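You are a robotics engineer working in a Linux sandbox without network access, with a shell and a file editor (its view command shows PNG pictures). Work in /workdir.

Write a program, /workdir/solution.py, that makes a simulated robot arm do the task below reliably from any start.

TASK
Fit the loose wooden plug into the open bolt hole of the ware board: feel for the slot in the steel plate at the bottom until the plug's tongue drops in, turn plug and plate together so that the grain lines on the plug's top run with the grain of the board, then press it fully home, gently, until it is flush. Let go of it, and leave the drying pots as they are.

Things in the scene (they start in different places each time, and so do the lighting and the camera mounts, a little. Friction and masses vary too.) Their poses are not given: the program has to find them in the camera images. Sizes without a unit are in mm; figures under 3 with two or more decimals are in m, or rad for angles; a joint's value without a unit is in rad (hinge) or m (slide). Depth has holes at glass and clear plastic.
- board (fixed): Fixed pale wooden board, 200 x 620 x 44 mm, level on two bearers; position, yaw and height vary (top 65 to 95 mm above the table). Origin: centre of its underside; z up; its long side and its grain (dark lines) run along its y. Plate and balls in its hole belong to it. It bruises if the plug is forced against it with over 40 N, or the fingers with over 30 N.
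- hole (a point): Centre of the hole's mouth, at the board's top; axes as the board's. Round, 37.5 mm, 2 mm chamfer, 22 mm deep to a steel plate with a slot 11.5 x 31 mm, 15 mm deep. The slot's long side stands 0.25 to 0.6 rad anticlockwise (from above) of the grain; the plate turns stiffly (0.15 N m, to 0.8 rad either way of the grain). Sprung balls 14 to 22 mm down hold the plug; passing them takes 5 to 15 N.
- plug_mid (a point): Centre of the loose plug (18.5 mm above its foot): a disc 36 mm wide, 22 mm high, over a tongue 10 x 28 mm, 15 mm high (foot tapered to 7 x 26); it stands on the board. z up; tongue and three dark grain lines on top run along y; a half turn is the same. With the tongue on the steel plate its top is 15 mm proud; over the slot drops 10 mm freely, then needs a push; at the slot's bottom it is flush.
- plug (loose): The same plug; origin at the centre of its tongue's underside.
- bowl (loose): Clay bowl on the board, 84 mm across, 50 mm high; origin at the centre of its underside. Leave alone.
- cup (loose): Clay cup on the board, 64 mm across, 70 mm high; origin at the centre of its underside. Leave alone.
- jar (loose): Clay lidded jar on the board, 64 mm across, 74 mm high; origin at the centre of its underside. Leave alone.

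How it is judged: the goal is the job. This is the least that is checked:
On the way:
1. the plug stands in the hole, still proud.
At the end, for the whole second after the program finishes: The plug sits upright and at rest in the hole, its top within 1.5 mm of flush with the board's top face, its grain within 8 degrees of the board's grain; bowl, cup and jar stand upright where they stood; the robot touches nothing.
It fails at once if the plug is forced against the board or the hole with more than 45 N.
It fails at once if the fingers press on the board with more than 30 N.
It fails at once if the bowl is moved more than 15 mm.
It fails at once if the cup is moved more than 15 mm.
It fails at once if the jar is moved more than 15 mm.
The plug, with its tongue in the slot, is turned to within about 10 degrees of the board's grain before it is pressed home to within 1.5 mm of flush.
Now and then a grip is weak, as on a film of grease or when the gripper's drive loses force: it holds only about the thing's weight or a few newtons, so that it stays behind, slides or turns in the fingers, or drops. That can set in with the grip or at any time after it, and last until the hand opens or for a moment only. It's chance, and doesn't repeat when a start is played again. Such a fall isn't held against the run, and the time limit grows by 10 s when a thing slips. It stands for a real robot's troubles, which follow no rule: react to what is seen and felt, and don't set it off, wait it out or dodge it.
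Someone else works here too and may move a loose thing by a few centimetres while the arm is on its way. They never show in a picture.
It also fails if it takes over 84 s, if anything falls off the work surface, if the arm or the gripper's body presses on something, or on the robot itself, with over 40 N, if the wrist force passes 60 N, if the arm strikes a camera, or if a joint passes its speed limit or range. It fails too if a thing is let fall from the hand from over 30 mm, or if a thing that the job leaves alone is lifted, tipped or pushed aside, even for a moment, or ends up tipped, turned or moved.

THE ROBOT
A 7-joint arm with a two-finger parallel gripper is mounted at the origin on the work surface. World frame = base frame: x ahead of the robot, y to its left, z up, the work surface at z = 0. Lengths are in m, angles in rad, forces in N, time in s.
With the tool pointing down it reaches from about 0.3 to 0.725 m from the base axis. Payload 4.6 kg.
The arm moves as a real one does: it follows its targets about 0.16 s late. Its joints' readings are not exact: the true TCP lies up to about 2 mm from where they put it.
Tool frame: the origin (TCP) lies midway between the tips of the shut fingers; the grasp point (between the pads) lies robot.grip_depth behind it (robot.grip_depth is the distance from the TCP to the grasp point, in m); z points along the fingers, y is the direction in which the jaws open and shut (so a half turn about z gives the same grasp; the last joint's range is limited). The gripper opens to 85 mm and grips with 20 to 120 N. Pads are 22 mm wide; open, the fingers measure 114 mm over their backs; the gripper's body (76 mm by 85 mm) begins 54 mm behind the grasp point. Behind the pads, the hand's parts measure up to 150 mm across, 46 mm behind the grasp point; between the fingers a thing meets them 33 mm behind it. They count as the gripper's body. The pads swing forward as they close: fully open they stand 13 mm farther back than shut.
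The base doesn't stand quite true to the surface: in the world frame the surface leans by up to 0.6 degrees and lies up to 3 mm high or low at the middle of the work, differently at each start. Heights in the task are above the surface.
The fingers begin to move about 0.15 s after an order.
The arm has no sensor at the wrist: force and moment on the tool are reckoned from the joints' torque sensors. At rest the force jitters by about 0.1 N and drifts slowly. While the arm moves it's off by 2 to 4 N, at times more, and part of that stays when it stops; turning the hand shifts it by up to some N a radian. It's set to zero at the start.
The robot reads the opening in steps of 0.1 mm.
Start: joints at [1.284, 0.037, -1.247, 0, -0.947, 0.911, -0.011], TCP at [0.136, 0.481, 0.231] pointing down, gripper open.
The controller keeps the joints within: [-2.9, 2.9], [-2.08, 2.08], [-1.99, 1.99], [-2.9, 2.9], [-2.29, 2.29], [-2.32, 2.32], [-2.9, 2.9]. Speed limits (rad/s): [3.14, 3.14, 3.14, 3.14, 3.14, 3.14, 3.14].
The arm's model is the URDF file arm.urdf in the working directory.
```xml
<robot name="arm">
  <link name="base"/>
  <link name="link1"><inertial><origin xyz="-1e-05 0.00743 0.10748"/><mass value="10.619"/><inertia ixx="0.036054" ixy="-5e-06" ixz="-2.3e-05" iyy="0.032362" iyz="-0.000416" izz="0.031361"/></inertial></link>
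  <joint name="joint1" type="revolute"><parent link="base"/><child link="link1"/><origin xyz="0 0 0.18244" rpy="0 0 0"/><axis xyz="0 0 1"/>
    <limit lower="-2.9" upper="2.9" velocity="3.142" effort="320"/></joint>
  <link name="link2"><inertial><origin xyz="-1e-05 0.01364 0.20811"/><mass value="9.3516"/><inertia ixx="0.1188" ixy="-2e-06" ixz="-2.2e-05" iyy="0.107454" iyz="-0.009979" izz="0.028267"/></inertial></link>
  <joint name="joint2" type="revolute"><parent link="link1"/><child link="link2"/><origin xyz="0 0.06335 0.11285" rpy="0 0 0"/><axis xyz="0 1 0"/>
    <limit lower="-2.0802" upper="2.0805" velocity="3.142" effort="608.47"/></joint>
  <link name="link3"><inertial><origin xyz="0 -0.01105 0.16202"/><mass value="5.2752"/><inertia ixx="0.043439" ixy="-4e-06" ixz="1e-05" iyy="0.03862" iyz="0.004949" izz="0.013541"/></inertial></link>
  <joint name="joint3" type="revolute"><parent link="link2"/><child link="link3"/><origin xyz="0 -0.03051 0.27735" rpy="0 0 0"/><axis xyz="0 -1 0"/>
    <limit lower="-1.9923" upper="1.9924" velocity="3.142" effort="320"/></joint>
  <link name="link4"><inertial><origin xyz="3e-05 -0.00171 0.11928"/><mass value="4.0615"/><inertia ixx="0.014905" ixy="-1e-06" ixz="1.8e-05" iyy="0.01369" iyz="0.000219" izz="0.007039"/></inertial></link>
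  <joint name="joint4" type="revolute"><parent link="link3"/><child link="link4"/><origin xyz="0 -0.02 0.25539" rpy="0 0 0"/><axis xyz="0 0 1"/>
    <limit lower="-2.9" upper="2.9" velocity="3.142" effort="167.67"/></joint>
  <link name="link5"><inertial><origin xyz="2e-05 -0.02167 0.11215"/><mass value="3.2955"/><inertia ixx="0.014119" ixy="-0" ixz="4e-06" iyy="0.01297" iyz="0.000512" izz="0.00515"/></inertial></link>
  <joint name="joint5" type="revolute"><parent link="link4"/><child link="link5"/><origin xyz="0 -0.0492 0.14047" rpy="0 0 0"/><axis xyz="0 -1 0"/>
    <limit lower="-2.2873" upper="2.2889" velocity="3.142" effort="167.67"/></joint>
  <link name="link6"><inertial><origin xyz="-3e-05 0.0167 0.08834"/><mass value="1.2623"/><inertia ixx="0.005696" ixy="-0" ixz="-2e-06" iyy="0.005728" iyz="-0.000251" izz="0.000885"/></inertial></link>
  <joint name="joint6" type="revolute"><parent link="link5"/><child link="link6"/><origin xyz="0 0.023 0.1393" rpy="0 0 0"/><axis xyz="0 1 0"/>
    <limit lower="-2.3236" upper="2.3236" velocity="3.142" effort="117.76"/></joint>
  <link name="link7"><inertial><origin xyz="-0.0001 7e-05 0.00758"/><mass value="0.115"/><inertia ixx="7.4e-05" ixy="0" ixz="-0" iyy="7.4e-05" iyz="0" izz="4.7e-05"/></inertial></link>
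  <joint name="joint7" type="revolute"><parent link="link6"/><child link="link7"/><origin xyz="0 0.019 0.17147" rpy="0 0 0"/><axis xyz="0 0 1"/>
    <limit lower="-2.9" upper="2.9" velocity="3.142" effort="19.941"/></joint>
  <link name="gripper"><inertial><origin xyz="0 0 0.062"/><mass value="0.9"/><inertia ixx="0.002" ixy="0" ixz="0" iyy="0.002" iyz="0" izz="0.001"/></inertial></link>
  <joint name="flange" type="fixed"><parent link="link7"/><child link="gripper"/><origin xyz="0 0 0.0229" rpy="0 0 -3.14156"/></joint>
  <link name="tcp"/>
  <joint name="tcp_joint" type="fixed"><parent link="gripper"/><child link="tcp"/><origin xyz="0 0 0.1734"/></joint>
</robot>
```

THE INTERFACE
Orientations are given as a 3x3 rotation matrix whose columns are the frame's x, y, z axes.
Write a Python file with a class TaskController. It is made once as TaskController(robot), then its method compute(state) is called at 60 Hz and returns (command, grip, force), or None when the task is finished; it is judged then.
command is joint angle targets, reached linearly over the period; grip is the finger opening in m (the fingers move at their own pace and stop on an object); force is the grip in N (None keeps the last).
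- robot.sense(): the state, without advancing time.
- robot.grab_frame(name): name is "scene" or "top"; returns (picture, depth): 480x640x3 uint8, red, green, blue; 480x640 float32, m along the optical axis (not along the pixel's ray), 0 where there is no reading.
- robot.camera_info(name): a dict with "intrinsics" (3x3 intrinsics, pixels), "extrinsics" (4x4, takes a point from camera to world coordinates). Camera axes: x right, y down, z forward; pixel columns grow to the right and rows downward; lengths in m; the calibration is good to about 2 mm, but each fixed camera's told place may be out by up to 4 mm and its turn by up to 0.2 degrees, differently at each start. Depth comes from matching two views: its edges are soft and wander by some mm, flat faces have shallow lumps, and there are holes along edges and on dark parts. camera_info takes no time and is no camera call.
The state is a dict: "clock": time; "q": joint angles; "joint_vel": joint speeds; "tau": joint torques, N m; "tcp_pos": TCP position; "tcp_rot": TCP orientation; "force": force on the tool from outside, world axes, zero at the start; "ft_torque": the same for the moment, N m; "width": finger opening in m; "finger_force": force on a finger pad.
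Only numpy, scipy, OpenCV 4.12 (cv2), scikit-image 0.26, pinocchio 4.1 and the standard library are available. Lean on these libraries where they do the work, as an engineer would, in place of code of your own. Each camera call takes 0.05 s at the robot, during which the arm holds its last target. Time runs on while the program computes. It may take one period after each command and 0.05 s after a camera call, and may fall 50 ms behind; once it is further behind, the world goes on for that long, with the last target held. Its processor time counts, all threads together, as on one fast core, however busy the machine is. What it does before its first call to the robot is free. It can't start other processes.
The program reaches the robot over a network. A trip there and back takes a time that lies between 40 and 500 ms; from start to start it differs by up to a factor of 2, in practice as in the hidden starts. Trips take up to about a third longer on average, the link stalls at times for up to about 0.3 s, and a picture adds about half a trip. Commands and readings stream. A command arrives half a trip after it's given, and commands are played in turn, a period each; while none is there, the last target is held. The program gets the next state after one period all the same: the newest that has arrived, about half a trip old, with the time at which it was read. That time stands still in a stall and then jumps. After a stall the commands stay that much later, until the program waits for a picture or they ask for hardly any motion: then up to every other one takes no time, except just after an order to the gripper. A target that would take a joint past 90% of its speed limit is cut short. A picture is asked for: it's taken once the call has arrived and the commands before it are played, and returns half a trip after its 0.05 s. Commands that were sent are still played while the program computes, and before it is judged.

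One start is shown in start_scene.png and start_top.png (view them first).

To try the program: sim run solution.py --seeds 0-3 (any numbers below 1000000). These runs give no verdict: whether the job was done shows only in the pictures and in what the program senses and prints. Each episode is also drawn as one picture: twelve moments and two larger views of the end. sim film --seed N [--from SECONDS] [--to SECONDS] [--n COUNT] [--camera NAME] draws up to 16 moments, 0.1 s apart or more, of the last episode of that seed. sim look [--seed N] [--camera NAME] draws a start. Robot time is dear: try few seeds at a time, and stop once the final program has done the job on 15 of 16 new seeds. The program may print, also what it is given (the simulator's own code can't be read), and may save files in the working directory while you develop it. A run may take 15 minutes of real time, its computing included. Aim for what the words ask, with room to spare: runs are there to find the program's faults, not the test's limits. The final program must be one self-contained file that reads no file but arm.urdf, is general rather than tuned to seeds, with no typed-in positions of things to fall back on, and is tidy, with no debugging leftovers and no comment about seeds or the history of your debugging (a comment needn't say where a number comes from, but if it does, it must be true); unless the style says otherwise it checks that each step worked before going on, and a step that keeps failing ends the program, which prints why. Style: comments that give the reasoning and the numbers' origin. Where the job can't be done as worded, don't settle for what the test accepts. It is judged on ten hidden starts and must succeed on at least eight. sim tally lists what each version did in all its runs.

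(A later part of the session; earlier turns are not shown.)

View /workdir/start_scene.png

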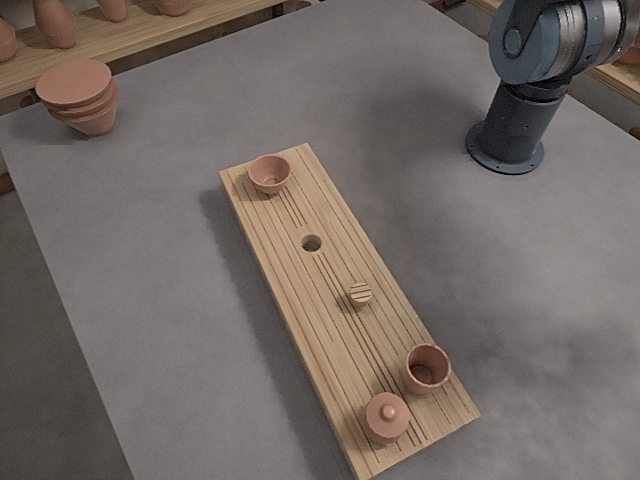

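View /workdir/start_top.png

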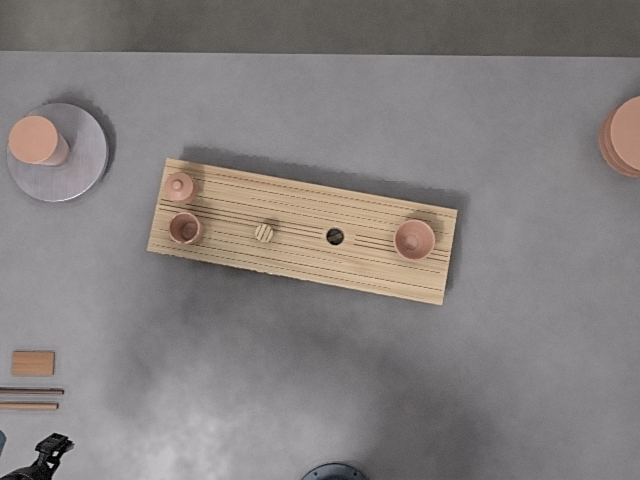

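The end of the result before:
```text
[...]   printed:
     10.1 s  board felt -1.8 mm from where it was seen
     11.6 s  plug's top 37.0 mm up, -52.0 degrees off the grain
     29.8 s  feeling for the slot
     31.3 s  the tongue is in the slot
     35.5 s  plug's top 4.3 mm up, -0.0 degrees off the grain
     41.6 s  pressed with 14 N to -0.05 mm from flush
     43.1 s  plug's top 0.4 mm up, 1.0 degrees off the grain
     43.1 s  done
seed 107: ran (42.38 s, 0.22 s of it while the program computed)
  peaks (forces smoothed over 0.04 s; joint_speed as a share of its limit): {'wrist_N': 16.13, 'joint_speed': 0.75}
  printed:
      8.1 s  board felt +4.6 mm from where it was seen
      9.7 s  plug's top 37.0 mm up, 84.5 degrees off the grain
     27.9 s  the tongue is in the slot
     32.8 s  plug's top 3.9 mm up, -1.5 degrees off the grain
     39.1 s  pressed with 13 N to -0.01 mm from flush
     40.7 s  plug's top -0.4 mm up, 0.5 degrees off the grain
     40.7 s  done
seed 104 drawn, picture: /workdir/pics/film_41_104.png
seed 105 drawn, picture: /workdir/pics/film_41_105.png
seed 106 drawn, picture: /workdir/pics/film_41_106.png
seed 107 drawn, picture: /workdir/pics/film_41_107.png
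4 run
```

```bash
cd /workdir; sim run solution.py --seeds 108-111; sim run solution.py --seeds 112-115
```

View /workdir/pics/film_37_102.png

```text
seed 108: ran (41.95 s, 0.12 s of it while the program computed)
  peaks (forces smoothed over 0.04 s; joint_speed as a share of its limit): {'wrist_N': 15.48, 'joint_speed': 0.73}
  printed:
      8.9 s  board felt -1.1 mm from where it was seen
     10.4 s  plug's top 37.0 mm up, 67.9 degrees off the grain
     27.6 s  feeling for the slot
     29.1 s  the tongue is in the slot
     33.1 s  plug's top 4.2 mm up, 0.9 degrees off the grain
     38.9 s  pressed with 15 N to +0.11 mm from flush
     40.4 s  plug's top 0.7 mm up, -0.1 degrees off the grain
     40.4 s  done
seed 109: ran (54.6 s, 0.25 s of it while the program computed)
  peaks (forces smoothed over 0.04 s; joint_speed as a share of its limit): {'wrist_N': 17.01, 'joint_speed': 0.59}
  printed:
      8.4 s  board felt +1.1 mm from where it was seen
      9.9 s  plug's top 37.0 mm up, -0.1 degrees off the grain
     12.0 s  the plug has been moved
     15.2 s  plug's top 37.0 mm up, -0.1 degrees off the grain
     18.0 s  the plug has been moved
     18.8 s  plug's top 37.0 mm up, 0.9 degrees off the grain
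     34.0 s  the tongue is in the slot
     38.6 s  plug's top 5.1 mm up, 3.9 degrees off the grain
     45.9 s  plug's top 5.0 mm up, -1.1 degrees off the grain
     51.5 s  pressed with 17 N to +0.06 mm from flush
     53.0 s  plug's top -0.4 mm up, -2.1 degrees off the grain
     53.0 s  done
seed 110: ran (45.85 s, 0.17 s of it while the program computed)
  peaks (forces smoothed over 0.04 s; joint_speed as a share of its limit): {'wrist_N': 15.17, 'joint_speed': 0.71}
  printed:
      9.6 s  board felt +0.7 mm from where it was seen
     11.2 s  plug's top 37.0 mm up, 34.9 degrees off the grain
     31.1 s  the tongue is in the slot
     36.0 s  plug's top 5.0 mm up, 0.9 degrees off the grain
     42.6 s  pressed with 14 N to -0.10 mm from flush
     44.1 s  plug's top -0.3 mm up, -0.1 degrees off the grain
     44.1 s  done
seed 111: ran (54.54 s, 0.05 s of it while the program computed)
  peaks (forces smoothed over 0.04 s; joint_speed as a share of its limit): {'wrist_N': 15.98, 'joint_speed': 0.75}
  printed:
     10.1 s  board felt -0.9 mm from where it was seen
     11.7 s  plug's top 37.0 mm up, 80.8 degrees off the grain
     17.2 s  the grip has gone weak
     21.7 s  plug's top 37.0 mm up, 75.8 degrees off the grain
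     39.8 s  the tongue is in the slot
     44.7 s  plug's top 4.6 mm up, 2.8 degrees off the grain
     51.3 s  pressed with 15 N to -0.04 mm from flush
     52.9 s  plug's top 0.2 mm up, 4.8 degrees off the grain
     52.9 s  done
seed 108 drawn, picture: /workdir/pics/film_45_108.png
seed 109 drawn, picture: /workdir/pics/film_45_109.png
seed 110 drawn, picture: /workdir/pics/film_45_110.png
seed 111 drawn, picture: /workdir/pics/film_45_111.png
4 run
seed 112: ran (46.73 s, 0.25 s of it while the program computed)
  peaks (forces smoothed over 0.04 s; joint_speed as a share of its limit): {'wrist_N': 17.01, 'joint_speed': 0.57}
  printed:
     10.3 s  board felt -1.3 mm from where it was seen
     11.9 s  plug's top 37.0 mm up, -40.9 degrees off the grain
     30.4 s  feeling for the slot
     32.0 s  the tongue is in the slot
     36.4 s  plug's top 4.4 mm up, 3.1 degrees off the grain
     43.4 s  pressed with 16 N to -0.04 mm from flush
     45.0 s  plug's top 1.0 mm up, 4.1 degrees off the grain
     45.0 s  done
seed 113: ran (46.31 s, 0.18 s of it while the program computed)
  peaks (forces smoothed over 0.04 s; joint_speed as a share of its limit): {'wrist_N': 16.18, 'joint_speed': 0.75}
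  printed:
      8.5 s  board felt +3.8 mm from where it was seen
     10.1 s  plug's top 37.0 mm up, -56.6 degrees off the grain
     28.9 s  feeling for the slot
     30.9 s  the tongue is in the slot
     36.4 s  plug's top 4.5 mm up, -0.6 degrees off the grain
     43.1 s  pressed with 15 N to -0.05 mm from flush
     44.6 s  plug's top 0.4 mm up, 0.4 degrees off the grain
     44.6 s  done
seed 114: ran (48.33 s, 0.23 s of it while the program computed)
  peaks (forces smoothed over 0.04 s; joint_speed as a share of its limit): {'wrist_N': 16.43, 'joint_speed': 0.75}
  printed:
      9.3 s  board felt -1.2 mm from where it was seen
     10.8 s  plug's top 37.0 mm up, 2.9 degrees off the grain
     17.1 s  the plug has turned in the fingers
     20.1 s  plug's top 37.0 mm up, -48.1 degrees off the grain
     35.0 s  the tongue is in the slot
     39.7 s  plug's top 2.7 mm up, 0.9 degrees off the grain
     45.2 s  pressed with 14 N to +0.04 mm from flush
     46.8 s  plug's top -0.1 mm up, -0.1 degrees off the grain
     46.8 s  done
seed 115: ran (42.68 s, 0.18 s of it while the program computed)
  peaks (forces smoothed over 0.04 s; joint_speed as a share of its limit): {'wrist_N': 15.24, 'joint_speed': 0.75}
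  printed:
      9.1 s  board felt +0.9 mm from where it was seen
     10.6 s  plug's top 37.0 mm up, -15.1 degrees off the grain
     28.3 s  the tongue is in the slot
     33.2 s  plug's top 4.4 mm up, 0.9 degrees off the grain
     39.5 s  pressed with 15 N to -0.15 mm from flush
     41.0 s  plug's top 0.6 mm up, -0.1 degrees off the grain
     41.0 s  done
seed 112 drawn, picture: /workdir/pics/film_49_112.png
seed 113 drawn, picture: /workdir/pics/film_49_113.png
seed 114 drawn, picture: /workdir/pics/film_49_114.png
seed 115 drawn, picture: /workdir/pics/film_49_115.png
4 run
```

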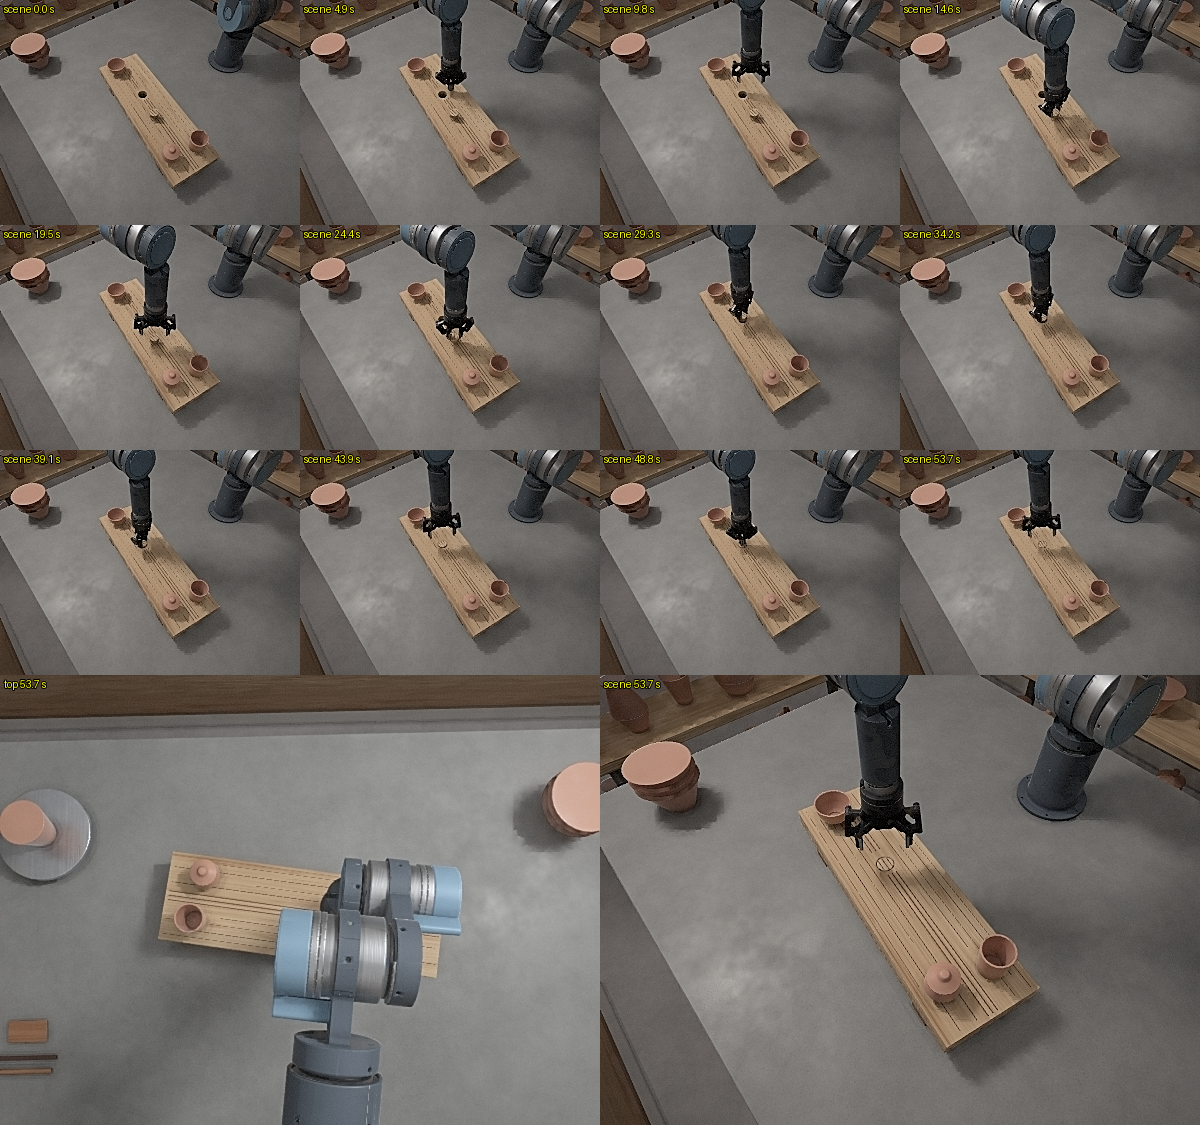

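```bash
cd /workdir && sim tally; ls; ls pics | tail -40; wc -l solution.py
```

```bash
cd /workdir && cat solution.py
```

```text
versions 1-3: 10 runs
version 4, dev.py: 4 runs, on seeds 0,2-4; peak wrist force 20 N, highest fall 1 mm, largest shift of a thing to be left alone 0 mm
version 5, dev.py: 4 runs, on seeds 0,5-7; peak wrist force 25 N, highest fall 1 mm, largest shift of a thing to be left alone 0 mm
version 6, dev.py: 4 runs, on seeds 7-10; peak wrist force 16 N, highest fall 1 mm, largest shift of a thing to be left alone 0 mm
version 7, dev_carry.py: 1 runs, on seeds 11; peak wrist force 16 N, highest fall 0 mm, largest shift of a thing to be left alone 0 mm
version 8, dev_dip.py: 1 runs, on seeds 12; peak wrist force 16 N, highest fall 12 mm, largest shift of a thing to be left alone 0 mm
version 9, dev_rim.py: 1 runs, on seeds 13; peak wrist force 18 N, highest fall 1 mm, largest shift of a thing to be left alone 0 mm
version 10, dev_rim.py: 1 runs, on seeds 13; peak wrist force 18 N, highest fall 1 mm, largest shift of a thing to be left alone 0 mm
version 11, dev.py: 4 runs, on seeds 14-17; peak wrist force 16 N, highest fall 1 mm, largest shift of a thing to be left alone 0 mm
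version 12, dev_rim.py: 1 runs, on seeds 13; peak wrist force 22 N, highest fall 0 mm, largest shift of a thing to be left alone 0 mm
version 13, dev_fake.py: 1 runs, on seeds 18; peak wrist force 17 N, highest fall 0 mm, largest shift of a thing to be left alone 0 mm
version 14, dev_m.py: 1 runs, on seeds 19; peak wrist force 17 N, highest fall 0 mm, largest shift of a thing to be left alone 0 mm
version 15, solution.py as it stands: 16 runs, on seeds 100-115; peak wrist force 23 N, highest fall 2 mm, largest shift of a thing to be left alone 0 mm
arm.urdf
cap.py
crop.py
data
dev.py
dev_carry.py
dev_dip.py
dev_fake.py
dev_m.py
dev_rim.py
devtail.py
exp1.py
fits.py
go.sh
inj.py
inj2.py
lg.py
out.txt
pics
solution.py
start_scene.png
start_top.png
t1.py
t10.py
t11.py
t12.py
t2.py
t3.py
t4.py
t5.py
t6.py
t7.py
t8.py
t9.py
view1.py
view2.py
view3.py
vis.py
film_18_6.png
film_18_7.png
film_22_10.png
film_22_7.png
film_22_8.png
film_22_9.png
film_23_11.png
film_24_12.png
film_25_13.png
film_26_13.png
film_30_14.png
film_30_15.png
film_30_16.png
film_30_17.png
film_31_13.png
film_32_18.png
film_33_19.png
film_37_100.png
film_37_101.png
film_37_102.png
film_37_103.png
film_41_104.png
film_41_105.png
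film_41_106.png
film_41_107.png
film_45_108.png
film_45_109.png
film_45_110.png
film_45_111.png
film_49_112.png
film_49_113.png
film_49_114.png
film_49_115.png
film_8_0.png
film_8_1.png
part_0_0.png
part_1_0.png
part_2_0.png
part_3_0.png
part_4_13.png
783 solution.py
```

```text
"""Fit the wooden plug into the ware board, grain with grain, and press it flush.

The hole forgives 2.75 mm (clearance and chamfer), but cameras and arm may
disagree by twice that. So heights are taken from one touch on the board, and
fingers, plug and hole are all measured by the same camera, which cancels its error.

The job is a loop: let go, look where the plug is, do the next thing it needs.
So a slip just leads to another round, as long as the plug stays upright.

Steps are generators that yield once per control period. Units: m, rad, N, s.
"""
from collections import Counter, deque, namedtuple

import cv2
import numpy as np
import pinocchio as pin
from scipy import ndimage

cv2.setNumThreads(1)  # the processor time of all threads counts

MM = 1e-3
DT = 1 / 60

# The things, from the task's description.
BOARD_SIZE = np.array([200, 620]) * MM
BOARD_TOP_RANGE = (55 * MM, 105 * MM)  # 65 to 95, widened by the cameras' error
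HOLE_RADIUS = 18.75 * MM
CHAMFER = 2 * MM
PLUG_RADIUS = 18 * MM
PLUG_HEIGHT = 37 * MM
PROUD_ON_RIM = 22 * MM
PROUD_ON_PLATE = 15 * MM
PROUD_ON_BALLS = 5 * MM
PROUD_IN_MOUTH = 18.5 * MM  # lower than this, the disc is in the hole
PROUD_IN_SLOT = 13 * MM  # lower than this, the tongue is in the slot
PROUD_SUNK = 7.5 * MM  # lower than this, it has dropped as far as it freely goes
SLOT_MIDDLE = 0.425  # the slot stands 0.25 to 0.6 anticlockwise of the grain
SLOT_SWEEP = 0.2  # that range's half width and a little more
BACKLASH = 1.5 / 28 + 0.015  # tongue 10 by 28 in a slot 11.5 wide, and some give in the grip
# The plug's grain lines as (offset, half length), measured in the pictures.
GRAIN_LINES = ((-10 * MM, 13.5 * MM), (0.0, 16.5 * MM), (10 * MM, 13.5 * MM))

# The hand.
OPEN = 85 * MM
OPEN_SWING = 13 * MM  # the open fingers' tips stand this far behind the TCP
# An open finger's tip as the scene camera sees it, measured in its pictures: stripes
# of (inner y, outer y, x of the end, darkness) for pad face, pad and finger's back.
FINGER_STRIPES = ((42.7 * MM, 45.5 * MM, 8 * MM, 0.65), (45.5 * MM, 50 * MM, 8 * MM, 0.35),
                  (50 * MM, 56.5 * MM, 2 * MM, 0.8))
GRIP_FORCE = 30.0  # turning the plate takes 8 N of friction at the plug's rim
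PAD_SWING = 0.7 * MM  # the pads' tips stand this far behind the TCP when they grip the plug
BITE = 7 * MM  # of the plug's side; shallow, so the tongue gets 6 mm into the slot
LOWEST = 1.2 * MM  # TCP above the board while the plug is held in the hole
HOVER = 45 * MM  # TCP above the board between steps: over the plug, which stays in view
LIFT = 4.5 * MM  # less than the bite: a plug that slips lands on its foot between the pads
WRIST_RANGE = 2.75  # the last joint's 2.9, less a margin

# In contact the arm presses with 15 to 25 N (measured) per mm that its target is
# ahead of it. Bounding that lead bounds the force, however late the readings come.
LEAD_FEEL = 0.4 * MM
LEAD_LOWER = 0.9 * MM
FIRM_PRESS = 26.0  # if need be: the balls take up to 15 N, the board bears 40
CONTACT = 6.0  # clear of the 2 to 4 N error of the force while moving

CLEAR_MATCH = 0.7  # in plain view a template correlates at about 0.9,
SHADED_MATCH = 0.45  # in the hand's shadow or against clutter at about 0.6
NEAR = 4 * MM  # reach of a search in shadow: short of half the lines' spacing, not to be one line out
TWIST_TOLERANCE = np.radians(4)  # the grain is seen to about 1 degree
GRAIN_ALLOWED = np.radians(8)
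GRAIN_TOLERANCE = np.radians(3.5)  # before the press, in which it may still turn by the backlash
HEIGHT_TOLERANCE = 0.75 * MM  # half of what is allowed
ROUNDS = 8  # an untroubled job takes three
TRIES = 3  # of a step that goes wrong in the same way

Plug = namedtuple("Plug", "xy yaw height")  # height: of its top above the board


class Failure(Exception):
    """The job cannot go on."""


class Setback(Exception):
    """A step went wrong, but can be tried again after letting go."""


def unit(angle):
    return np.array([np.cos(angle), np.sin(angle)])


def half_turns_off(angle):
    """The angle less whole half turns, which change neither plug nor grasp."""
    return (angle + np.pi / 2) % np.pi - np.pi / 2


def heading(rotation):
    return np.arctan2(rotation[1, 0], rotation[0, 0])


# ---------------------------------------------------------------- seeing

def grid(half, step):
    ticks = np.arange(-round(half / step), round(half / step) + 1) * step
    return np.meshgrid(ticks, ticks)


def peak(scores, step):
    """The best score of a square map, and its shift from the map's middle."""
    _, score, _, place = cv2.minMaxLoc(scores)
    return score, (np.array(place) - (len(scores) - 1) / 2) * step


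def correlate(patch, template):
    return cv2.matchTemplate(patch, template.astype(np.float32), cv2.TM_CCORR)


def largest_blob(mask, name):
    labels, count = ndimage.label(mask)
    if not count:
        raise Failure(f"the {name} is not in the picture")
    return labels == 1 + np.bincount(labels.ravel())[1:].argmax()


def normalised(template, mask):
    template = (template - template[mask].mean()) * mask
    return template / np.sqrt((template ** 2).sum())


def spread(patch, mask):
    """Dividing by this turns the correlation with a normalised template into a coefficient."""
    variance = correlate(patch ** 2, mask) - correlate(patch, mask) ** 2 / mask.sum()
    return np.sqrt(np.maximum(variance, 1e-3))


class GrainMatcher:
    """Normalised correlation with the plug's three lines, at every whole degree."""

    def __init__(self, step):
        self.step = step
        self.brush = cv2.getStructuringElement(cv2.MORPH_ELLIPSE, (2 * round(2.5 * MM / step) + 1,) * 2)
        x, y = grid(PLUG_RADIUS, step)
        self.disc = np.hypot(x, y) <= PLUG_RADIUS
        self.templates = []
        for c, s in unit(np.radians(np.arange(180))).T:
            along, across = x * c + y * s, y * c - x * s
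            ink = sum(np.exp(-0.5 * ((across - offset) / MM) ** 2)
                      / (1 + np.exp((np.abs(along) - half_length) / (0.6 * MM)))
                      for offset, half_length in GRAIN_LINES)
            self.templates.append(normalised(ink, self.disc))

    def match(self, patch, degrees):
        """The best (score, shift, degree) among those angles."""
        # The logarithm evens out light and shadow; the black-hat keeps only thin dark lines.
        ink = cv2.morphologyEx(np.log(np.maximum(patch, 10)), cv2.MORPH_BLACKHAT, self.brush)
        ink = np.minimum(ink, 0.5)
        scale = spread(ink, self.disc)
        fits = [(*peak(correlate(ink, self.templates[d % 180]) / scale, self.step), d) for d in degrees]
        return max(fits, key=lambda fit: fit[0])


COARSE, FINE = GrainMatcher(1 * MM), GrainMatcher(0.25 * MM)


class Camera:
    """One camera. All it reports is in its own, slightly wrong, idea of the world,
    with heights measured from the board's top as this camera sees it."""

    def __init__(self, robot, name):
        self.robot, self.name = robot, name
        info = robot.camera_info(name)
        self.origin = info["extrinsics"][:3, 3]
        self.to_pixel = info["intrinsics"] @ info["extrinsics"][:3, :3].T
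        pixels = np.dstack([*np.meshgrid(np.arange(640), np.arange(480)), np.ones((480, 640))])
        self.rays = cv2.transform(pixels, np.linalg.inv(self.to_pixel))
        self.plane = self.grey = self.points = None

    def grab(self):
        picture, depth = self.robot.grab_frame(self.name)
        self.grey = cv2.cvtColor(picture, cv2.COLOR_RGB2GRAY).astype(np.float32)
        self.points = self.origin + self.rays * np.where(depth > 0, depth, np.nan)[..., None]

    def level(self, x, y):
        return self.plane[0] * x + self.plane[1] * y + self.plane[2]

    def heights(self):
        return self.points[..., 2] - self.level(self.points[..., 0], self.points[..., 1])

    def fit_plane(self, mask):
        """Fit the board's top to the masked pixels, leaving out what stands on it."""
        x, y, z = self.points[mask][::4].T
        self.plane = np.array([0, 0, np.median(z)])
        for band in (8 * MM, 6 * MM, 6 * MM):
            flat = np.abs(z - self.level(x, y)) < band
            terms = np.array([x[flat], y[flat], np.ones(flat.sum())])
            self.plane = np.linalg.solve(np.einsum("in,jn", terms, terms), np.einsum("in,n", terms, z[flat]))

    def azimuth(self, xy):
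        """Direction from a place on the board towards the camera."""
        return np.arctan2(*(self.origin[:2] - xy)[::-1])

    def rectify(self, centre, height, half, step):
        """The picture of a square at that height, as if seen from straight above."""
        x, y = grid(half, step)
        x, y = x + centre[0], y + centre[1]
        pixels = cv2.transform(np.dstack([x, y, self.level(x, y) + height]) - self.origin, self.to_pixel)
        return cv2.remap(self.grey, (pixels[..., :2] / pixels[..., 2:]).astype(np.float32), None, cv2.INTER_CUBIC)

    def fit_hole(self, guess):
        """The hole's centre, from the half of its rim nearer the camera. Only there
        does the dark plate meet the rim; on the far side the pale wall lies between."""
        step = 0.25 * MM
        x, y = grid(HOLE_RADIUS + 3 * MM, step)
        outward = (np.hypot(x, y) - HOLE_RADIUS) / MM
        arc = (np.cos(np.arctan2(y, x) - self.azimuth(guess)) > 0) & (np.abs(outward) < 3)
        edge = arc * outward * np.exp(-0.5 * outward ** 2)
        edge[arc] -= edge[arc].mean()
        # Gamma is undone, or blur would shift the edge towards its dark side.
        patch = np.maximum(self.rectify(guess, -CHAMFER, HOLE_RADIUS + 18 * MM, step), 0) ** 2.2
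        score, shift = peak(correlate(patch, edge / np.abs(edge).sum()), step)
        if score < 0.1 * np.median(patch):  # a true rim gives 0.3 to 0.5 of the wood's brightness
            raise Failure(f"the {self.name} camera shows no rim where the hole should be")
        return guess + shift

    def fit_plug(self, guess, height, reach, least=CLEAR_MATCH):
        """The plug whose top is at that height within reach of guess, or None.
        Depth edges wander by some mm, so the grain lines are matched instead."""
        patch = self.rectify(guess, height, PLUG_RADIUS + reach, COARSE.step)
        _, shift, degree = COARSE.match(patch, range(0, 180, 6))
        patch = self.rectify(guess + shift, height, PLUG_RADIUS + 2 * MM, FINE.step)
        score, fine_shift, degree = FINE.match(patch, range(degree - 4, degree + 5))
        return Plug(guess + shift + fine_shift, np.radians(degree), height) if score > least else None

    def fit_fingers(self, guess, height, yaw):
        """The point midway between the open fingers' tips at that height, or None.
        The jaws must lie across the line of sight."""
        step, half, reach = 0.25 * MM, 18 * MM, 10 * MM
        c, s = unit(self.azimuth(guess) + half_turns_off(yaw - self.azimuth(guess)))
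        x, y = grid(half, step)
        scores = 0
        for side in (-1, 1):
            along, across = x * c + y * s, 50 * MM + side * (y * c - x * s)
            dark = sum(darkness * ((across > inner) & (across <= outer) & (along < end))
                       for inner, outer, end, darkness in FINGER_STRIPES)
            window = (np.abs(along) < 13 * MM) & (np.abs(across - 50 * MM) < 12 * MM)
            template = normalised(-ndimage.gaussian_filter(dark, 0.8 * MM / step), window)
            patch = self.rectify(guess + side * 50 * MM * np.array([-s, c]), height, half + reach, step)
            scores = scores + correlate(patch, template) / spread(patch, window) / 2
        score, shift = peak(scores, step)
        return guess + shift if score > SHADED_MATCH else None

    def height_at(self, xy):
        """Height of a plug's top around xy, from its middle (lumps put it out by up to 2 mm), or NaN."""
        points = self.points[np.hypot(self.points[..., 0] - xy[0], self.points[..., 1] - xy[1]) < PLUG_RADIUS / 2]
        heights = points[:, 2] - self.level(points[:, 0], points[:, 1])
        heights = heights[heights < PLUG_HEIGHT + 15 * MM]  # what is higher is the hand
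        return np.median(heights) if len(heights) >= 20 else np.nan


class Board:
    """The board, its hole and the plug on it, in the scene camera's coordinates.
    That camera sees between the fingers; the top camera's view ends when the arm arrives."""

    def __init__(self, top, scene):
        self.scene = scene
        top.grab()
        scene.grab()
        z = top.points[..., 2]
        slab = largest_blob((z > BOARD_TOP_RANGE[0]) & (z < BOARD_TOP_RANGE[1]), "board")
        top.fit_plane(slab)
        face = ndimage.binary_opening(slab & (np.abs(top.heights()) < 8 * MM))
        centre, size, angle = cv2.minAreaRect(top.points[face][:, :2].astype(np.float32))
        if np.abs(np.sort(size) - BOARD_SIZE).max() > 25 * MM:
            raise Failure(f"what should be the board measures {np.round(size, 3)} m")
        self.centre = np.array(centre)
        self.grain = np.radians(angle) + (np.pi / 2 if size[0] < size[1] else 0)
        scene.fit_plane(self.within(scene, 15 * MM))

        dip = largest_blob(self.within(top, 20 * MM) & (top.heights() < -10 * MM), "hole")
        hole_from_top = top.fit_hole(np.median(top.points[dip][:, :2], axis=0))
        self.hole = scene.fit_hole(hole_from_top)

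        # Until the fingers have been seen, the truth is taken as midway between the cameras.
        self.bias = (self.hole - hole_from_top) / 2  # scene camera's x, y less the arm's
        self.plane = (top.plane + scene.plane) / 2  # in the arm's coordinates

    def within(self, camera, margin):
        """Pixels that show something over the board, at least margin from its edges."""
        x, y = np.moveaxis(camera.points[..., :2] - self.centre, -1, 0)
        c, s = unit(self.grain)
        half = BOARD_SIZE / 2 - margin
        return (np.abs(y * c - x * s) < half[0]) & (np.abs(x * c + y * s) < half[1])

    def z(self, xy):
        """The board's top in the arm's coordinates."""
        return self.plane @ [*xy, 1]

    def plug_in_hole(self):
        """The plug if it is in the hole, be it flush or still on the rim."""
        height = self.scene.height_at(self.hole)
        if not -5 * MM < height < PROUD_ON_RIM + 6 * MM:
            return None
        return self.scene.fit_plug(self.hole, height, NEAR, SHADED_MATCH)

    def plug_on_board(self):
        """The plug if it stands on the board: a lump of its size with its grain on top."""
        heights = self.scene.heights()
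        labels, _ = ndimage.label(self.within(self.scene, 0) & (heights > 20 * MM))
        for label, box in enumerate(ndimage.find_objects(labels), 1):
            lump = labels[box] == label
            xy, height = self.scene.points[box][lump][:, :2], heights[box][lump]
            crown = np.abs(height - PLUG_HEIGHT) < 6 * MM
            # The plug covers about 350 pixels; the pots are at least 64 mm across.
            if crown.sum() > 100 and np.ptp(xy, axis=0).max() < 58 * MM:
< truncated lines 313-467 >
...    mark, since = self.z, self.state["clock"]
            # Without a force, a standstill of a second may be just the joints sticking.
            patience = 0.6 if self.force[2] > CONTACT else 2.5
            if self.force[2] > stop_force or self.state["clock"] > since + patience:
                return False
            self.lean_down(z, lead)
            if yielding:
                self.give_way()
            yield from self.tick()
        return True


# ---------------------------------------------------------------- the job

class TaskController:
    def __init__(self, robot):
        self.arm = Arm()
        self.top, self.scene = Camera(robot, "top"), Camera(robot, "scene")
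        self.board = None
        self.twist = 0.0  # the held plug's yaw less the hand's
        self.stand = None  # where the plug last stood on the board
        self.stuck = False  # the last push did not move the plug as far as it should have
        self.home = False
        self.steps = self.job()

    def compute(self, state):
        self.arm.read(state)
        try:
            next(self.steps)
        except StopIteration:
            return None
        except (Failure, Setback) as reason:
            self.say(f"giving up: {reason}")
            return None
        return self.arm.joint_targets(), float(self.arm.opening), GRIP_FORCE

    def say(self, text):
        print(f"{self.arm.state['clock']:5.1f} s  {text}")

    def job(self):
        self.board = Board(self.top, self.scene)
        yield from self.touch_board()
        setbacks = Counter()
        for _ in range(ROUNDS):
            yield from self.withdraw()
            plug = yield from self.find_plug()
            skew = half_turns_off(plug.yaw - self.board.grain)
            self.say(f"plug's top {plug.height / MM:.1f} mm up, {np.degrees(skew):.1f} degrees off the grain")
            if self.home:  # by touch; the look, good to 2 mm, shows that it stayed down
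                if plug.height > 0.7 * PROUD_ON_BALLS or abs(skew) > GRAIN_ALLOWED:
                    raise Failure("the plug was pressed home, but does not look flush and in line")
                self.say("done")
                return
            try:
                yield from self.advance(plug, abs(skew) < GRAIN_TOLERANCE)
            except Setback as reason:
                self.say(reason)
                yield from self.set_down()
                setbacks[str(reason)] += 1
                if setbacks[str(reason)] == TRIES:
                    yield from self.withdraw()
                    raise Failure(f"{TRIES} times over, {reason}") from reason
        yield from self.withdraw()
        raise Failure(f"the job is not done after {ROUNDS} rounds")

    def advance(self, plug, in_line):
        """Do what the plug needs next."""
        stuck, self.stuck = self.stuck, False
        if plug.height > PROUD_IN_MOUTH:
            yield from self.pick_up(plug)
            yield from self.enter_hole()
            yield from self.find_slot()
            yield from self.turn_to_grain()
        elif plug.height > PROUD_IN_SLOT or stuck:
            yield from self.grip_in_hole(plug)
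            yield from self.arm.move(z=self.arm.pos[2] + 2 * MM)  # off the plate, or out of a jam
            if plug.height > PROUD_IN_SLOT:
                yield from self.turn_plug(SLOT_MIDDLE, 0.8)
            yield from self.find_slot()
            yield from self.turn_to_grain()
        elif in_line:
            yield from self.push_to(plug, 0.0)
            self.home = True
        elif plug.height > PROUD_SUNK:
            yield from self.push_to(plug, PROUD_ON_BALLS)  # it has caught on the way down
        else:
            yield from self.grip_in_hole(plug)
            yield from self.turn_to_grain()

    # -- looking

    def viewing_yaw(self, xy):
        """With the jaws across the line of sight, the camera sees between them."""
        return self.arm.nearest_yaw(self.scene.azimuth(xy), xy)

    def withdraw(self):
        """Let go, and rise with open jaws to where the plug can be seen."""
        arm = self.arm
        if arm.state["width"] > 5 * MM:  # shut fingers may be pressing: they rise before they open
            yield from arm.release()
        yield from arm.move(z=self.board.z(arm.pos[:2]) + HOVER)
        arm.opening = OPEN
        yield from arm.move(yaw=self.viewing_yaw(arm.pos[:2]))
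        yield from arm.set_opening(OPEN)

    def find_plug(self):
        arm, board = self.arm, self.board
        for drawn_back in (False, True):
            if drawn_back:  # the hand may hide it: go above the pots and away from the camera
                xy = board.hole - 60 * MM * unit(self.scene.azimuth(board.hole))
                yield from arm.move(z=board.z(xy) + 110 * MM)
                yield from arm.move(xy)
            yield from arm.settle(2 * MM)
            self.scene.grab()
            plug = board.plug_in_hole() or board.plug_on_board()
            if plug is not None:
                return plug
        raise Failure("no upright plug is to be seen, in the hole or on the board")

    def see_held_plug(self):
        """Check that the plug is still square in the fingers. Their shadow can hide the
        lines' ends, so this view is not good enough to aim by."""
        arm, board = self.arm, self.board
        yield from arm.settle(0.6 * MM)
        self.scene.grab()
        tcp = arm.state["tcp_pos"]
        expected = Plug(tcp[:2] + board.bias, arm.yaw + self.twist, tcp[2] - board.z(tcp[:2]) + PAD_SWING + BITE)
        seen = self.scene.fit_plug(expected.xy, expected.height, NEAR, SHADED_MATCH)
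        if seen is None:
            raise Setback("the plug's top is not where the fingers should hold it")
        if abs(half_turns_off(seen.yaw - expected.yaw)) > TWIST_TOLERANCE:
            raise Setback("the plug has turned in the fingers")
        return expected

    # -- where the held plug is

    def plug_skew(self):
        return half_turns_off(self.arm.yaw + self.twist - self.board.grain)

    def grip_z(self, xy, height):
        """The TCP's z when it holds a plug whose top is that high above the board."""
        return self.board.z(xy) + max(height - BITE - PAD_SWING, LOWEST)

    # -- steps

    def touch_board(self):
        """Feel the board's height with shut fingers, close beside the hole."""
        arm, board = self.arm, self.board
        across = unit(board.grain + np.pi / 2)
        xy = board.hole - board.bias - 40 * MM * across * np.sign(across @ board.hole)
        arm.opening = 0.0
        yield from arm.move(xy, yaw=self.viewing_yaw(xy), speed=0.28)  # level, well above the pots
        yield from arm.move(z=board.z(xy) + 12 * MM)  # twice the most that cameras and arm were out together
        yield from arm.settle()
        yield from arm.tare()
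        yield from arm.lower(board.z(xy) - 12 * MM, LEAD_LOWER, CONTACT)
        if arm.force[2] < CONTACT:
            raise Failure("the fingers did not find the board's top")
        correction = arm.z - board.z(xy)
        board.plane[2] += correction
        self.say(f"board felt {correction / MM:+.1f} mm from where it was seen")

    def pick_up(self, plug):
        """Grip the plug across its tongue, so that the pads bar the way it would topple."""
        arm, board, scene = self.arm, self.board, self.scene
        xy = plug.xy - board.bias
        yield from arm.move(xy, yaw=self.viewing_yaw(xy))
        # Fully open, the pads stay above the plug's top, so a moved plug is not struck.
        yield from arm.move(z=self.grip_z(xy, plug.height))
        yield from arm.settle()

        # Jaws that close off centre tip the plug, and friction then keeps it tipped.
        # One picture of both fingers and plug centres them to about 0.5 mm.
        scene.grab()
        tcp = arm.state["tcp_pos"]
        fingers = scene.fit_fingers(tcp[:2] + board.bias, tcp[2] - board.z(xy) + OPEN_SWING, arm.yaw)
        if fingers is None:
            raise Setback("the fingers cannot be made out in the picture")
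        board.bias = fingers - tcp[:2]
        earlier, plug = plug, scene.fit_plug(plug.xy, plug.height, 8 * MM)
        if plug is None or np.linalg.norm(plug.xy - earlier.xy) > 3 * MM:
            raise Setback("the plug has been moved")
        lump = scene.height_at(plug.xy) - plug.height  # the depth's error here, which stays
        xy = (plug.xy + earlier.xy) / 2 - board.bias
        yield from arm.move(xy, yaw=arm.nearest_yaw(plug.yaw, xy))
        yield from arm.settle()
        yield from arm.grasp()
        self.twist = 0.0
        if plug.height == PLUG_HEIGHT:
            self.stand = xy

        yield from arm.move(z=self.grip_z(xy, PLUG_HEIGHT + LIFT))
        yield from arm.move(yaw=self.viewing_yaw(xy))
        held = yield from self.see_held_plug()
        if scene.height_at(held.xy) - lump < held.height - 0.6 * LIFT:
            raise Setback("the plug has not come up with the hand")

    def enter_hole(self):
        """Carry the plug over the hole and lower its disc into the mouth."""
        arm, board = self.arm, self.board
        xy = board.hole - board.bias
        yield from arm.move(xy, self.grip_z(xy, PLUG_HEIGHT + LIFT), speed=0.08)
        yield from self.see_held_plug()
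        yield from arm.move(xy, yaw=self.slot_yaw(xy))
        yield from self.dip_tongue()
        if not (yield from arm.lower(self.grip_z(xy, PROUD_ON_PLATE + 2 * MM), LEAD_LOWER, yielding=True)):
            raise Setback("the plug's disc stays on the hole's rim")

    def slot_yaw(self, xy):
        """The hand's yaw for the slot's likeliest direction, with room to sweep and to turn."""
        return self.arm.nearest_yaw(self.board.grain + SLOT_MIDDLE, xy, room=0.6)

    def dip_tongue(self):
        """The tongue has 4 mm of room all round, so it goes into the hole without feeling.
        The disc stops above the rim by as much as it can have slid down in the fingers."""
        arm = self.arm
        yield from arm.move(z=min(arm.pos[2], self.grip_z(arm.pos[:2], PROUD_ON_RIM + LIFT)), speed=0.02)
        yield from arm.settle()
        yield from arm.tare()

    def grip_in_hole(self, plug):
        """Grip across the tongue, or as nearly so as the wrist can."""
        arm, board = self.arm, self.board
        xy = board.hole - board.bias
        yaw = self.slot_yaw(xy)
        yaw = np.clip(yaw + half_turns_off(plug.yaw - yaw), *arm.yaw_range(xy))
        yield from arm.move(xy, yaw=yaw)
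        yield from arm.move(z=self.grip_z(xy, plug.height))
        yield from arm.settle()
        yield from arm.tare()
        yield from arm.grasp()
        self.twist = half_turns_off(plug.yaw - yaw)

    def turn_plug(self, skew, rate, feeling=False):
        """Turn the held plug to that angle from the grain. When feeling, press it lightly
        meanwhile, and stop as soon as it drops."""
        arm = self.arm
        angle, dropped = half_turns_off(skew - self.plug_skew()), arm.z - 0.6 * MM
        for arm.yaw in np.linspace(arm.yaw, arm.yaw + angle, round(abs(angle) / (rate * DT)) + 2)[1:]:
            arm.give_way()
            if feeling:
                arm.lean_down(self.grip_z(arm.pos[:2], 0), LEAD_FEEL)
            yield from arm.tick()
            if feeling and arm.z < dropped:
                return
        yield from arm.settle(1.5 * MM)

    def find_slot(self):
        """Sink the tongue into the slot. Where it meets the plate, turn it, lightly pressed, until it drops."""
        arm = self.arm
        deep, start = self.grip_z(arm.pos[:2], 0), self.plug_skew()
        way = None
        for reach in (SLOT_SWEEP, -SLOT_SWEEP, 1.8 * SLOT_SWEEP, -1.8 * SLOT_SWEEP, None):
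            if (yield from arm.lower(deep, LEAD_LOWER, yielding=True)):
                self.say("the tongue is in the slot")
                return
            if reach is None:
                raise Setback("the tongue does not go into the slot")
            if way is None:
                self.say("feeling for the slot")
                way = np.copysign(1, arm.moment)  # a slot that has caught the taper twists the plug towards it
            yield from self.turn_plug(start + way * reach, 0.2, feeling=True)

    def turn_to_grain(self):
        """The plate trails the tongue by the backlash. Going past by that much and
        back leaves both in line, so the plug has only the backlash to settle in."""
        yield from self.turn_plug(-np.copysign(BACKLASH, self.plug_skew()), 0.35)
        yield from self.turn_plug(0.0, 0.35)

    def push_to(self, plug, height):
        """Push the plug's top down to that height with shut fingers, whose tips fit well inside it."""
        arm, board = self.arm, self.board
        xy = board.hole - board.bias
        level = board.z(xy)
        arm.opening = 0.0
        yield from arm.move(xy, level + plug.height + 20 * MM)
        yield from arm.set_opening(0.0)
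        yield from arm.move(z=level + max(plug.height, PROUD_ON_BALLS) + 4 * MM)
        yield from arm.settle()
        yield from arm.tare()
        # To go fully home, it is aimed beyond flush and stops on the slot's bottom.
        goal = level + (height or -LEAD_LOWER)
        lead = LEAD_LOWER
        for _ in range(2):
            yield from arm.lower(goal, lead)
            if arm.z - level < height + HEIGHT_TOLERANCE:
                self.say(f"pressed with {arm.force[2]:.0f} N to {(arm.z - level) / MM:+.2f} mm from flush")
                return
            lead *= np.clip(FIRM_PRESS / max(arm.force[2], CONTACT), 1, 2)
        self.stuck = True
        raise Setback("the plug does not give way to a firm push")

    def set_down(self):
        """After a setback, lower a plug that is still between the fingers to where it can stand."""
        arm, board = self.arm, self.board
        held, arm.holding = arm.holding, False
        if not held:
            return
        yield from arm.settle(1.5 * MM)
        if not arm.on_plug:
            return
        xy, hole = arm.pos[:2].copy(), board.hole - board.bias
        if np.linalg.norm(xy - hole) < HOLE_RADIUS + PLUG_RADIUS:  # too near to stand beside the hole
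            if arm.z > self.grip_z(xy, PROUD_ON_RIM + 2 * LIFT):
                yield from arm.move(hole, speed=0.03)
                yield from self.dip_tongue()
            yield from arm.lower(self.grip_z(xy, PROUD_ON_PLATE + 1 * MM), LEAD_LOWER, CONTACT, yielding=True)
            if arm.z < self.grip_z(xy, PROUD_ON_RIM - CHAMFER):
                return
            # Let go on the rim, it would lean over and lock there. It goes back for a fresh grip.
            yield from arm.move(z=self.grip_z(xy, PLUG_HEIGHT + 2 * LIFT), speed=0.03)
            xy = self.stand
            yield from arm.move(xy, self.grip_z(xy, PLUG_HEIGHT + 2 * LIFT), speed=0.08)
            yield from arm.settle()
        yield from arm.tare()
        yield from arm.lower(self.grip_z(xy, PLUG_HEIGHT), LEAD_LOWER, CONTACT)
        arm.pos[2] = arm.z
```

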